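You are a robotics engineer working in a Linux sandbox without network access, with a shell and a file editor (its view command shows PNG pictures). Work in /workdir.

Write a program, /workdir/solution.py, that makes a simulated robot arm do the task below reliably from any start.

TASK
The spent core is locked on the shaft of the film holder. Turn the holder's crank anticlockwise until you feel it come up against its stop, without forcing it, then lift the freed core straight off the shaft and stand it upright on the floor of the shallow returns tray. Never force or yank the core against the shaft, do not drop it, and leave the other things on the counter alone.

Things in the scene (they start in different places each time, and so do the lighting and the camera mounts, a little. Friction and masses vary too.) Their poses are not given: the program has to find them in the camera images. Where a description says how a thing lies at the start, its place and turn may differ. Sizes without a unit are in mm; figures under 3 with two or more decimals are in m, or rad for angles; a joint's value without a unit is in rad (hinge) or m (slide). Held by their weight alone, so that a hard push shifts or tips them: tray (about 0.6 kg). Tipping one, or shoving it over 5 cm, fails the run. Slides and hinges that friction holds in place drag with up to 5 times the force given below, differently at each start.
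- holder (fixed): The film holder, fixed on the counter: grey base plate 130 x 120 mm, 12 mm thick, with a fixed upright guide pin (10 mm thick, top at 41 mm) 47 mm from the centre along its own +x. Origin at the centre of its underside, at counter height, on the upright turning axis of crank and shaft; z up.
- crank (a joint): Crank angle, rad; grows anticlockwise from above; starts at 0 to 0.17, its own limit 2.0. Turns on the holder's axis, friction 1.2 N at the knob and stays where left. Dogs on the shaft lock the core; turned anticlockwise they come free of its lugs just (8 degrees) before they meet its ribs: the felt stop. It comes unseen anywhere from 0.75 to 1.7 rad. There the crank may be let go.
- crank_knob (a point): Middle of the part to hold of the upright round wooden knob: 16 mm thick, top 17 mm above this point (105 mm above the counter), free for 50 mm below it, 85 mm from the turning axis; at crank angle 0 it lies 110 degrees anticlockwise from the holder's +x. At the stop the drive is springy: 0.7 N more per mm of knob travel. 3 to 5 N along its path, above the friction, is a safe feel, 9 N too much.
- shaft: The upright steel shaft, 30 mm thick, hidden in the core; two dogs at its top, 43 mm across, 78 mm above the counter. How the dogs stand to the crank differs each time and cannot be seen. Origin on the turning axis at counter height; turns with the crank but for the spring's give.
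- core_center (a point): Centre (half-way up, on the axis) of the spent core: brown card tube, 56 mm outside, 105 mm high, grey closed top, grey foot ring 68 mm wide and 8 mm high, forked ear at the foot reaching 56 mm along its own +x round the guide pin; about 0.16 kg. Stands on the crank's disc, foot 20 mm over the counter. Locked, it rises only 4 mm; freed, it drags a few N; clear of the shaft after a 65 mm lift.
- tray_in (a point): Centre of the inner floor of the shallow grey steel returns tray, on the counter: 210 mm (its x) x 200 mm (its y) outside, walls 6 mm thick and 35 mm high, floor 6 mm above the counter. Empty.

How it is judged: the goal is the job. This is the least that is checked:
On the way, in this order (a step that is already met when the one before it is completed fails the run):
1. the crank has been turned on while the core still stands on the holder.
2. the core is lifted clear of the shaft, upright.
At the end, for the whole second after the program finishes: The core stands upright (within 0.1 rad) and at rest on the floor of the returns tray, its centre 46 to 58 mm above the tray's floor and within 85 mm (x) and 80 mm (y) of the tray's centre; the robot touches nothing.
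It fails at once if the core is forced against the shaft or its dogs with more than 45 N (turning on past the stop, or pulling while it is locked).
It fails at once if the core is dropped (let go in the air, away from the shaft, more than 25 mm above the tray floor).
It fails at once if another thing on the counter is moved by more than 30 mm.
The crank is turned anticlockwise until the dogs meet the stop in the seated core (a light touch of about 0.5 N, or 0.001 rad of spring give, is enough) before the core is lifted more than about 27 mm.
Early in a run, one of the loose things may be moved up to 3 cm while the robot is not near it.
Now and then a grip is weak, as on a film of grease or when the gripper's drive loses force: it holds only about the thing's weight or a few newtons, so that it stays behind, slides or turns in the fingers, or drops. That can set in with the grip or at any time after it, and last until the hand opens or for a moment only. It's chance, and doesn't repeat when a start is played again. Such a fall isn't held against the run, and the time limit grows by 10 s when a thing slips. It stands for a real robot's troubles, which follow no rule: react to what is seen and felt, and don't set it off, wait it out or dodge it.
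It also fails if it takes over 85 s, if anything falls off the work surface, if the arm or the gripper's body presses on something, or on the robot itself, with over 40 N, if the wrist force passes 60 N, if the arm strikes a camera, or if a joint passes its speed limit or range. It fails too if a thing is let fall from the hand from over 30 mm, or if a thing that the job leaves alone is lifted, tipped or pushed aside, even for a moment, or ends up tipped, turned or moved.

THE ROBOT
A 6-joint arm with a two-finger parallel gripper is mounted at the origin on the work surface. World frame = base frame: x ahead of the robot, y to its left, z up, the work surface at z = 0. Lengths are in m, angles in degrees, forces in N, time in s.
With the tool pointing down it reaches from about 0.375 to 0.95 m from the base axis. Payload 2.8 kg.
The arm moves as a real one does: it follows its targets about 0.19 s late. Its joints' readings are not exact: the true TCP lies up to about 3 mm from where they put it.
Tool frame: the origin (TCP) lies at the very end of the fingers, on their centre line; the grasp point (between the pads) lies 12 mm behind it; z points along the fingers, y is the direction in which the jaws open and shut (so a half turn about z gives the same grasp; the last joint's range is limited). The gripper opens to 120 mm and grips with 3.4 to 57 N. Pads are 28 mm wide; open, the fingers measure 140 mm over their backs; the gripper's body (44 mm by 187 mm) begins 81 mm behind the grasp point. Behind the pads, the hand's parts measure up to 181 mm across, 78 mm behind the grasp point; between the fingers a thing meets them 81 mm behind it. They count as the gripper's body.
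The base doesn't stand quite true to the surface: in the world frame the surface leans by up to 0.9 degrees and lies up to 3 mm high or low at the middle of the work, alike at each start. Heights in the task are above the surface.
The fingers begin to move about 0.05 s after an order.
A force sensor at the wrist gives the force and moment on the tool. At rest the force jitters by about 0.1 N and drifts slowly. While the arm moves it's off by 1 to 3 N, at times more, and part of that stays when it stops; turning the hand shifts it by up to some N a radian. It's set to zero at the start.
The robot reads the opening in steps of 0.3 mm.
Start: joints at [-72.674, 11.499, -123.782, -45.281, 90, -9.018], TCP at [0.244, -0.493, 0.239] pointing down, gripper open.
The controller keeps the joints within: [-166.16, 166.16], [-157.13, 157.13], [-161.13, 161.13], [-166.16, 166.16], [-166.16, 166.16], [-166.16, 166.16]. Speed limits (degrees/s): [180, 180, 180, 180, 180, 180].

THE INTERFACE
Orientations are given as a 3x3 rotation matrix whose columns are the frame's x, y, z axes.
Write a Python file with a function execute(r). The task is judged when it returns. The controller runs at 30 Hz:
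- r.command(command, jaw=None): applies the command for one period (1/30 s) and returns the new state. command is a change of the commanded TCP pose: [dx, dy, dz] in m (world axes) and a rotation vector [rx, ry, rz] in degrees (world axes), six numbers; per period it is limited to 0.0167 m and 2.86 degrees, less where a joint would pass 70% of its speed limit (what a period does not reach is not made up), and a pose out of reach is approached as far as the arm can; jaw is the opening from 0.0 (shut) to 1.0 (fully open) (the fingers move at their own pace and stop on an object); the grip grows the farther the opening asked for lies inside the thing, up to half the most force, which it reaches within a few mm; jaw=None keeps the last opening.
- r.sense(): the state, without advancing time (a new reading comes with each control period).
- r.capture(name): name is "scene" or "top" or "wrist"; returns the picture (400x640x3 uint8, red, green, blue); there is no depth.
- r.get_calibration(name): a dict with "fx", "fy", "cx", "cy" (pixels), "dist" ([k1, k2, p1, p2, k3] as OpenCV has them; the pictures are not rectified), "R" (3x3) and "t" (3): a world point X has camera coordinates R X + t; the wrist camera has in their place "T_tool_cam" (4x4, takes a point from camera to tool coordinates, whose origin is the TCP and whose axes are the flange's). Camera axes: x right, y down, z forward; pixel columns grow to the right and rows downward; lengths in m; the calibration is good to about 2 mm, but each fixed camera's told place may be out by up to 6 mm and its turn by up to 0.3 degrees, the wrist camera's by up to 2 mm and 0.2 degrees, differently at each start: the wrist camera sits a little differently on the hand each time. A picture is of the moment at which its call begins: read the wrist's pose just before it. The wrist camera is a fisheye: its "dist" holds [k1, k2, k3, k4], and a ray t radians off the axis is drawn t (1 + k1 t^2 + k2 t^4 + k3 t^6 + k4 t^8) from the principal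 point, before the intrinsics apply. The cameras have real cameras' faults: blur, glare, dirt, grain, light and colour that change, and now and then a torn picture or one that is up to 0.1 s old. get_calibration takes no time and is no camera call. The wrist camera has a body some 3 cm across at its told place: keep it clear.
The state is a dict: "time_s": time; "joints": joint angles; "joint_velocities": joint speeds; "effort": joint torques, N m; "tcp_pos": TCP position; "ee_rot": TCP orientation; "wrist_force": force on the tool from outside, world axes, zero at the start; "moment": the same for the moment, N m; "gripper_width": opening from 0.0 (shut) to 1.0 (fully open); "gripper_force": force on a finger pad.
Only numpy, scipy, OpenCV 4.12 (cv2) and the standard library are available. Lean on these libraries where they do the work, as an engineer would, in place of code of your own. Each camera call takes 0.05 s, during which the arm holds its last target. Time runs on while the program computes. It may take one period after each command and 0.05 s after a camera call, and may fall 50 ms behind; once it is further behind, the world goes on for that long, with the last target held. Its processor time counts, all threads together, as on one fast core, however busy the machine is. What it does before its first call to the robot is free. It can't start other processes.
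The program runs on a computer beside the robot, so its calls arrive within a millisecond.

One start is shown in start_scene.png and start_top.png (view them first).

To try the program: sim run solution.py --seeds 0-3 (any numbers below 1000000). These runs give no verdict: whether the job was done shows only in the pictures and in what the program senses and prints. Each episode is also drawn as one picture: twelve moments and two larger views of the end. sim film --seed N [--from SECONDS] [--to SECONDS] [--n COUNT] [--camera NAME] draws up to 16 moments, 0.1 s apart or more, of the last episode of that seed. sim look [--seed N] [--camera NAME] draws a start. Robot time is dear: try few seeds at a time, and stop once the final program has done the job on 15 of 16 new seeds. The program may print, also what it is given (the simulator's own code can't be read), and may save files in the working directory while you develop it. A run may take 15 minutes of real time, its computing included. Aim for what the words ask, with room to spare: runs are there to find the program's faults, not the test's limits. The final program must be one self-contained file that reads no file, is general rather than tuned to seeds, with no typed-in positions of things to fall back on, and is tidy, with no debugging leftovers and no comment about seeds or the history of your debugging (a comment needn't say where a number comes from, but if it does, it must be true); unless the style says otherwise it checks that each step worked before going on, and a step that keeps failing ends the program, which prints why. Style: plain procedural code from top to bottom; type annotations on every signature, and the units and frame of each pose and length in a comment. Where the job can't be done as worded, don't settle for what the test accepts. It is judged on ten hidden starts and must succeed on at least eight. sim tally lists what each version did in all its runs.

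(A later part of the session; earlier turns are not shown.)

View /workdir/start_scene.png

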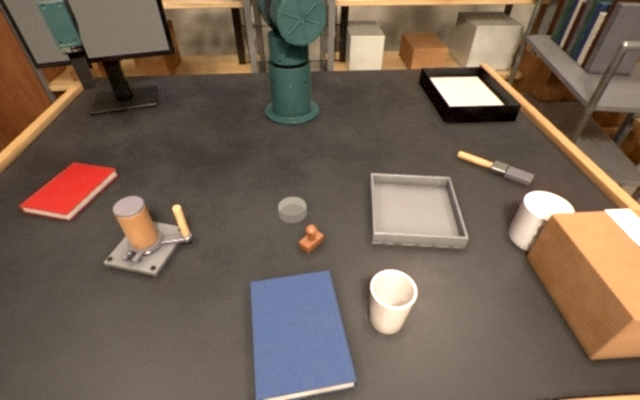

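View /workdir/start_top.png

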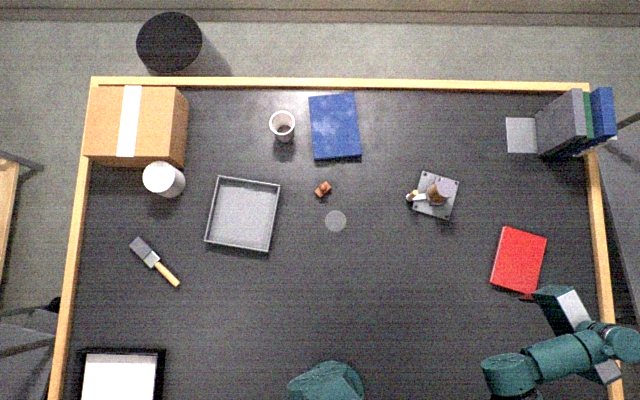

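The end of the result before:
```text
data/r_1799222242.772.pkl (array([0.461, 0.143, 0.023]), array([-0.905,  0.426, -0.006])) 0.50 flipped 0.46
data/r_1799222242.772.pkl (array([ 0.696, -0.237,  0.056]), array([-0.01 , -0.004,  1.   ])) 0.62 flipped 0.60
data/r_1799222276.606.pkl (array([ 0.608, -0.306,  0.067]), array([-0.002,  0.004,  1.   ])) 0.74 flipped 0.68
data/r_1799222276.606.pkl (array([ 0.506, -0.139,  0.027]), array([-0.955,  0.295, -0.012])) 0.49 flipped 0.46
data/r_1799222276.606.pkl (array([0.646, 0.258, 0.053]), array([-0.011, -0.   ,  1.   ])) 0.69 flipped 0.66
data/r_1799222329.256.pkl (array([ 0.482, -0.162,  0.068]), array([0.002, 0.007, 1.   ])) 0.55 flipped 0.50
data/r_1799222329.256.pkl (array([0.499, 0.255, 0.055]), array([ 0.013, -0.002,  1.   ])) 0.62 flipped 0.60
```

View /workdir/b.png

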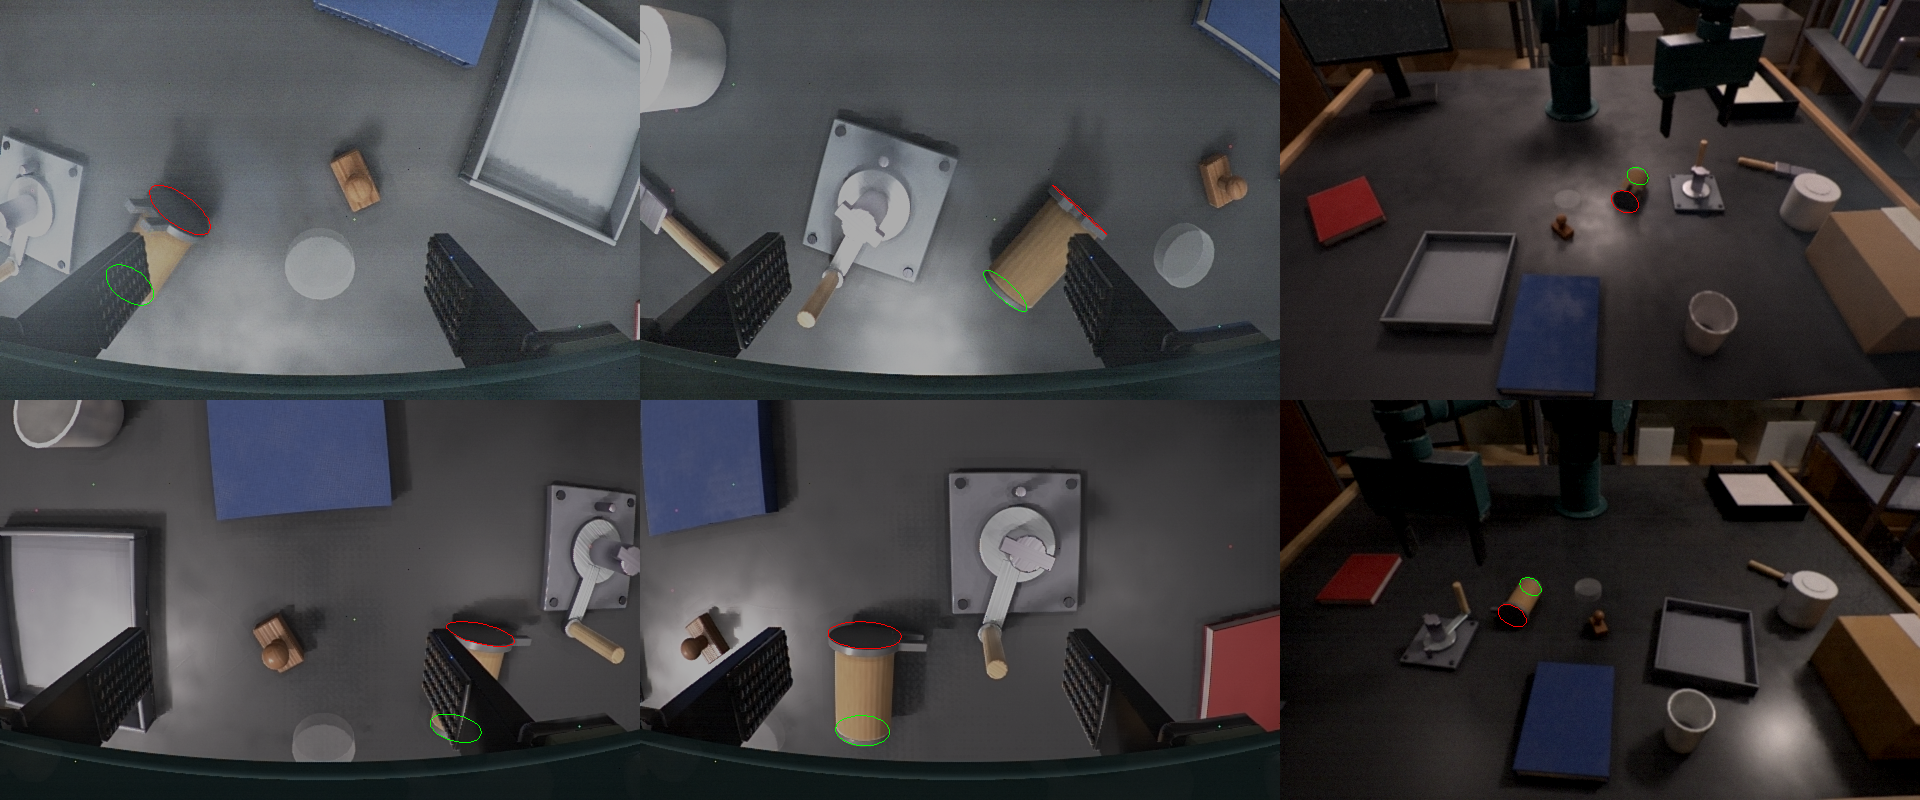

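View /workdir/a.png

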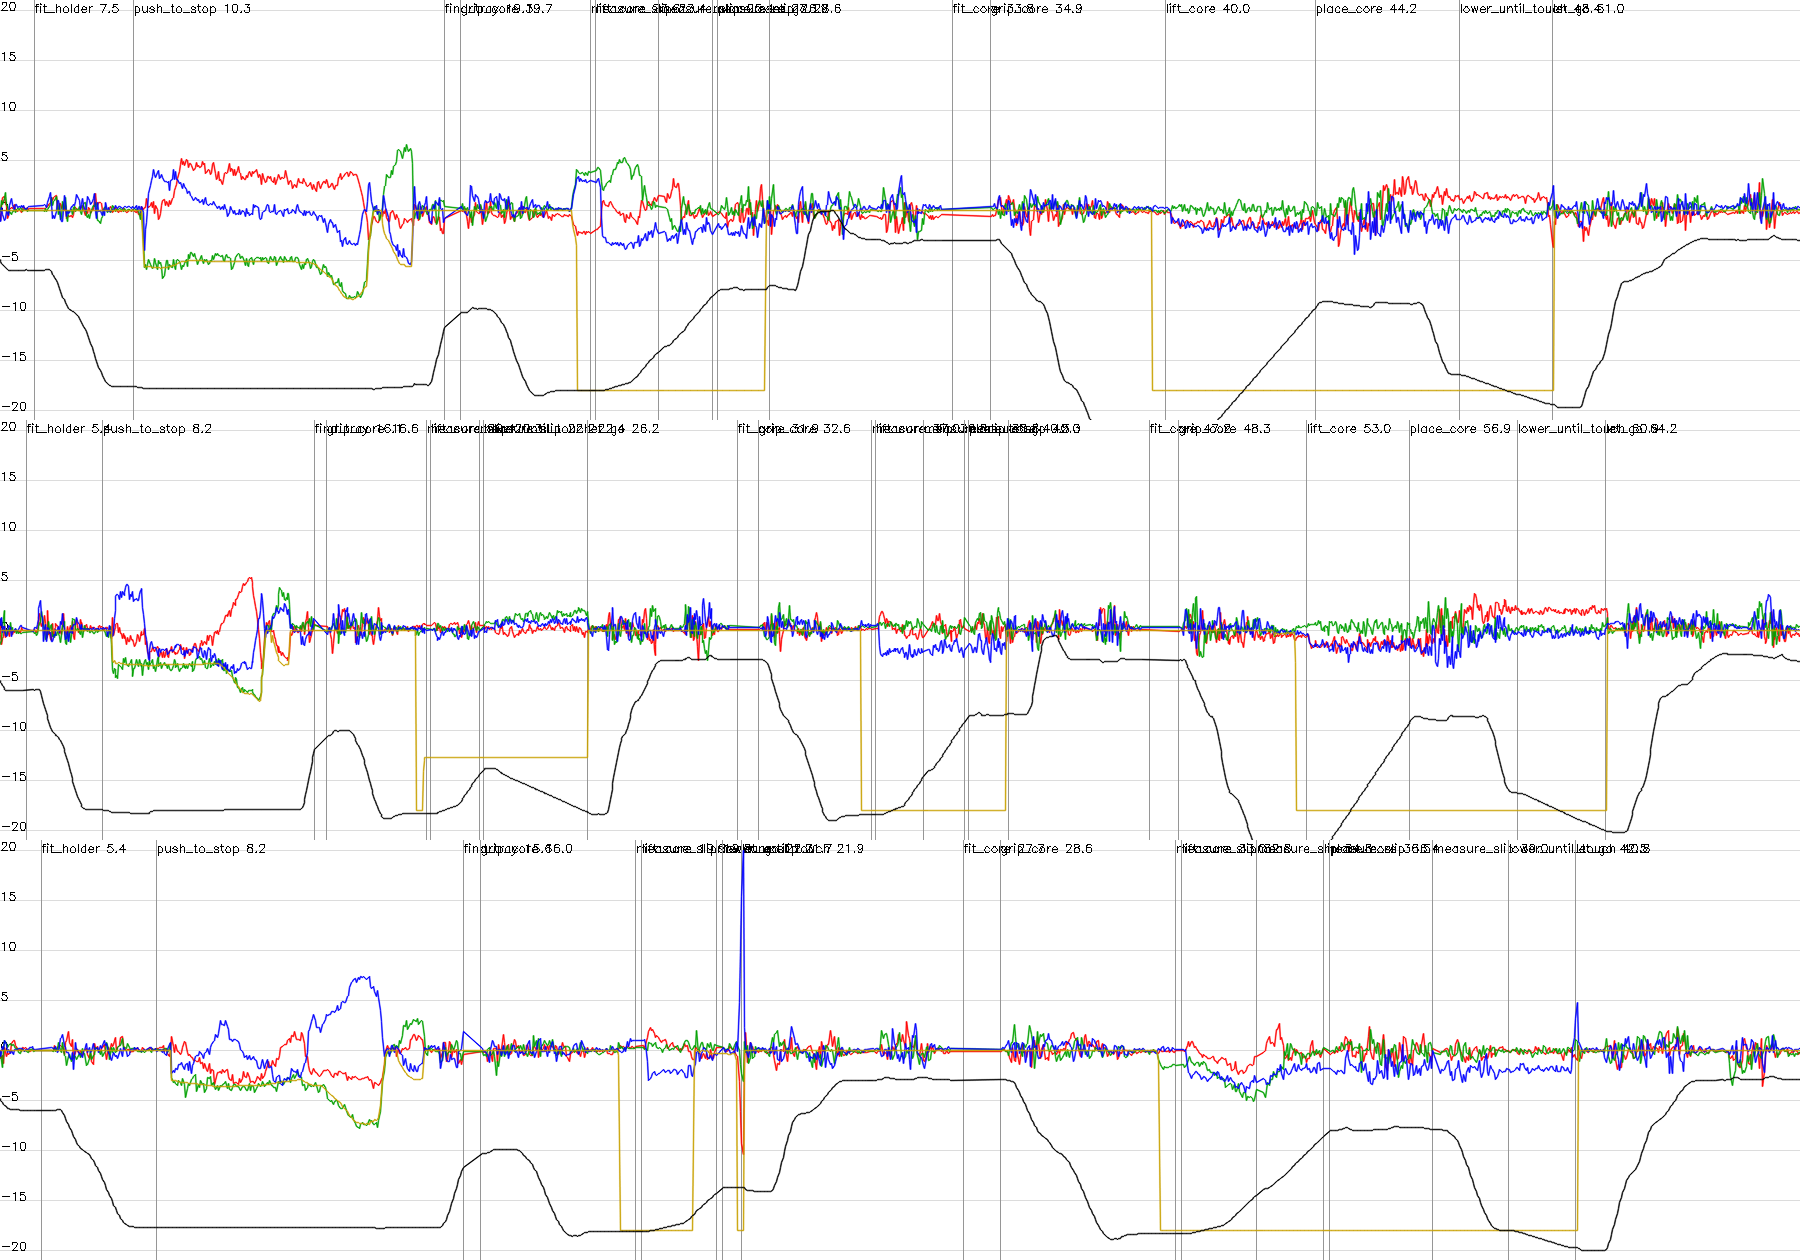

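```bash
cd /workdir; python3 - <<'E'
import pickle,glob,numpy as np
np.set_printoptions(precision=0,suppress=True,linewidth=200)
for f in sorted(glob.glob('data/r_*'))[:2]:
    L=pickle.load(open(f,'rb')); print([(n,round(t,1)) for n,t in L['m'] if n!='measure_slip'])
    for i,s in enumerate(L['s']):
        if (abs(s['joint_velocities']).max()>85 and i%4==0) or (i%60==0 and s['time_s']>35): print('%.1f'%s['time_s'],s['joints'],s['joint_velocities'],s['tcp_pos']*1e3)
E
```

```text
[('fit_holder', 7.5), ('push_to_stop', 10.3), ('find_tray', 19.3), ('grip_core', 19.7), ('lift_core', 23.6), ('place_core', 27.1), ('let_go', 28.6), ('fit_core', 33.8), ('grip_core', 34.9), ('lift_core', 40.0), ('place_core', 44.2), ('lower_until_touch', 48.4), ('let_go', 51.0), ('fit_core', 58.5)]
35.5 [  18.   16. -131.  -64.   87.   11.] [  3.   5. -39. -76. -18.  35.] [495. 236. 210.]
35.6 [  18.   17. -136.  -75.   84.   16.] [  5.  19. -42. -94. -25.  41.] [483. 225. 202.]
35.7 [  19.   21. -142.  -88.   80.   22.] [   8.   36.  -38. -105.  -30.   44.] [470. 213. 192.]
35.9 [  20.   27. -146. -102.   76.   28.] [  10.   50.  -30. -106.  -33.   44.] [456. 200. 182.]
36.0 [  22.   34. -150. -116.   72.   33.] [ 11.  56. -19. -95. -33.  39.] [443. 189. 173.]
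37.5 [  24.   71. -145. -153.   63.   43.] [-6. 10. 10. -2.  4. -5.] [422. 162.  66.]
39.5 [  19.   79. -136. -153.   65.   38.] [-0.  0.  0.  0.  0. -0.] [459. 144.  14.]
41.5 [  19.   74. -139. -152.   65.   38.] [-0. -7. -4.  3. -0. -0.] [459. 144.  40.]
43.5 [  19.   58. -147. -143.   65.   38.] [ 0. -9. -3.  6.  0.  0.] [459. 143. 120.]
45.5 [  -7.   31. -143. -102.   93.   43.] [-37. -19.  22.  65.  40.   8.] [526.  32. 154.]
47.5 [-39.  45. -88. -17. 138.  58.] [  0.   9.   0. -11.   1.   0.] [ 695. -223.  145.]
49.5 [-39.  52. -88. -25. 139.  58.] [ 0.  1.  0. -1. -0. -0.] [ 696. -225.   73.]
51.5 [-39.  55. -87. -27. 139.  58.] [-0. -0.  0. -1.  1.  0.] [ 697. -225.   53.]
53.5 [-44.  44. -79.  -3. 134.  48.] [  2.  -0.  10.   9. -15. -21.] [ 674. -293.  182.]
55.5 [-35.  35. -90. -34.  90. -15.] [  2.  -1.  -6. -10.  -3.  -8.] [ 656. -350.  222.]
57.6 [-16.  34. -92. -36.  90.   2.] [ 3.  2.  2.  1. -0.  4.] [ 731. -123.  221.]
[('fit_holder', 5.4), ('push_to_stop', 8.2), ('find_tray', 16.1), ('grip_core', 16.6), ('lift_core', 20.4), ('lower_until_touch', 22.4), ('let_go', 26.2), ('fit_core', 31.9), ('grip_core', 32.6), ('lift_core', 37.0), ('place_core', 40.5), ('let_go', 42.0), ('fit_core', 47.2), ('grip_core', 48.3), ('lift_core', 53.0), ('place_core', 56.9), ('lower_until_touch', 60.9), ('let_go', 64.2), ('fit_core', 71.7)]
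37.1 [ -34.   45. -106.  -61.   90.   -8.] [-0. -1. -0.  2. -0.  0.] [ 608. -306.   65.]
39.3 [ -34.   38. -106.  -54.   90.   -8.] [ 0. -5.  0.  5.  0. -0.] [ 608. -306.  117.]
41.5 [ -28.   31. -110.  -51.   90.   -1.] [ 15.  -5. -10.  -5.  -0.  15.] [ 612. -223.  165.]
43.5 [ -15.   19. -112.  -41.   90.   11.] [ 0. -0.  1.  2. -0. -0.] [618. -75. 243.]
45.6 [ -15.   23. -111.  -44.   90.   -4.] [-24.  -2.  -3.  -1.  -0. -24.] [628. -74. 219.]
48.7 [ -29.   22. -119.  -58.   91.  -18.] [ -1.  -4. -58. -91.   9.   6.] [ 576. -220.  208.]
48.9 [ -30.   22. -128.  -72.   93.  -17.] [  -0.    4.  -63. -117.   10.    9.] [ 556. -204.  200.]
49.0 [ -30.   25. -136.  -88.   94.  -16.] [  -0.   28.  -54. -123.    9.    9.] [ 537. -188.  192.]
49.1 [ -30.   30. -142. -104.   95.  -14.] [  -0.   46.  -41. -125.    7.    9.] [ 518. -173.  183.]
49.2 [ -30.   37. -147. -121.   96.  -13.] [  -0.   61.  -30. -123.    6.    9.] [ 501. -159.  174.]
51.0 [ -29.   73. -138. -154.   96.  -10.] [ 2.  8. 15.  7. -1.  1.] [ 501. -145.   43.]
53.0 [ -28.   75. -133. -151.   96.  -10.] [-0. -0.  0.  0.  0. -0.] [ 518. -151.   22.]
55.0 [ -28.   64. -139. -146.   96.  -10.] [-0. -8. -3.  4.  0. -0.] [ 518. -151.   82.]
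57.0 [ -28.   47. -145. -135.   96.  -10.] [ 0. -8. -1.  6.  0. -0.] [ 518. -151.  162.]
57.8 [ -19.   29. -140.  -96.   94.    8.] [ 18. -28.  22.  85.   7.  40.] [538. -75. 160.]
57.9 [ -17.   26. -137.  -85.   96.   13.] [ 17. -20.  28.  86.  12.  41.] [546. -49. 160.]
59.0 [  -4.   34. -101.  -21.  127.   45.] [ 7. 17. 25. 31. 33. 15.] [619. 185. 163.]
61.0 [ -1.  49. -92. -19. 141.  50.] [ 0.  0.  0. -0.  0.  0.] [646. 259.  87.]
63.0 [ -1.  51. -92. -21. 141.  50.] [ 0.  1. -0. -1.  0. -0.] [644. 259.  63.]
65.0 [ -2.  53. -90. -20. 140.  49.] [-8. -6.  6. 21. -4. -8.] [646. 253.  50.]
67.0 [ -4.  42. -77.   5. 127.  32.] [  6.   0.  10.   1. -28. -30.] [676. 184. 195.]
69.0 [  5.  31. -93. -31.  89. -18.] [ 0.  0. -0. -1. -0. -0.] [695. 139. 225.]
71.1 [  25.   29. -100.  -40.   90.    3.] [ 0.  0.  0. -0.  0.  0.] [588. 372. 219.]
```

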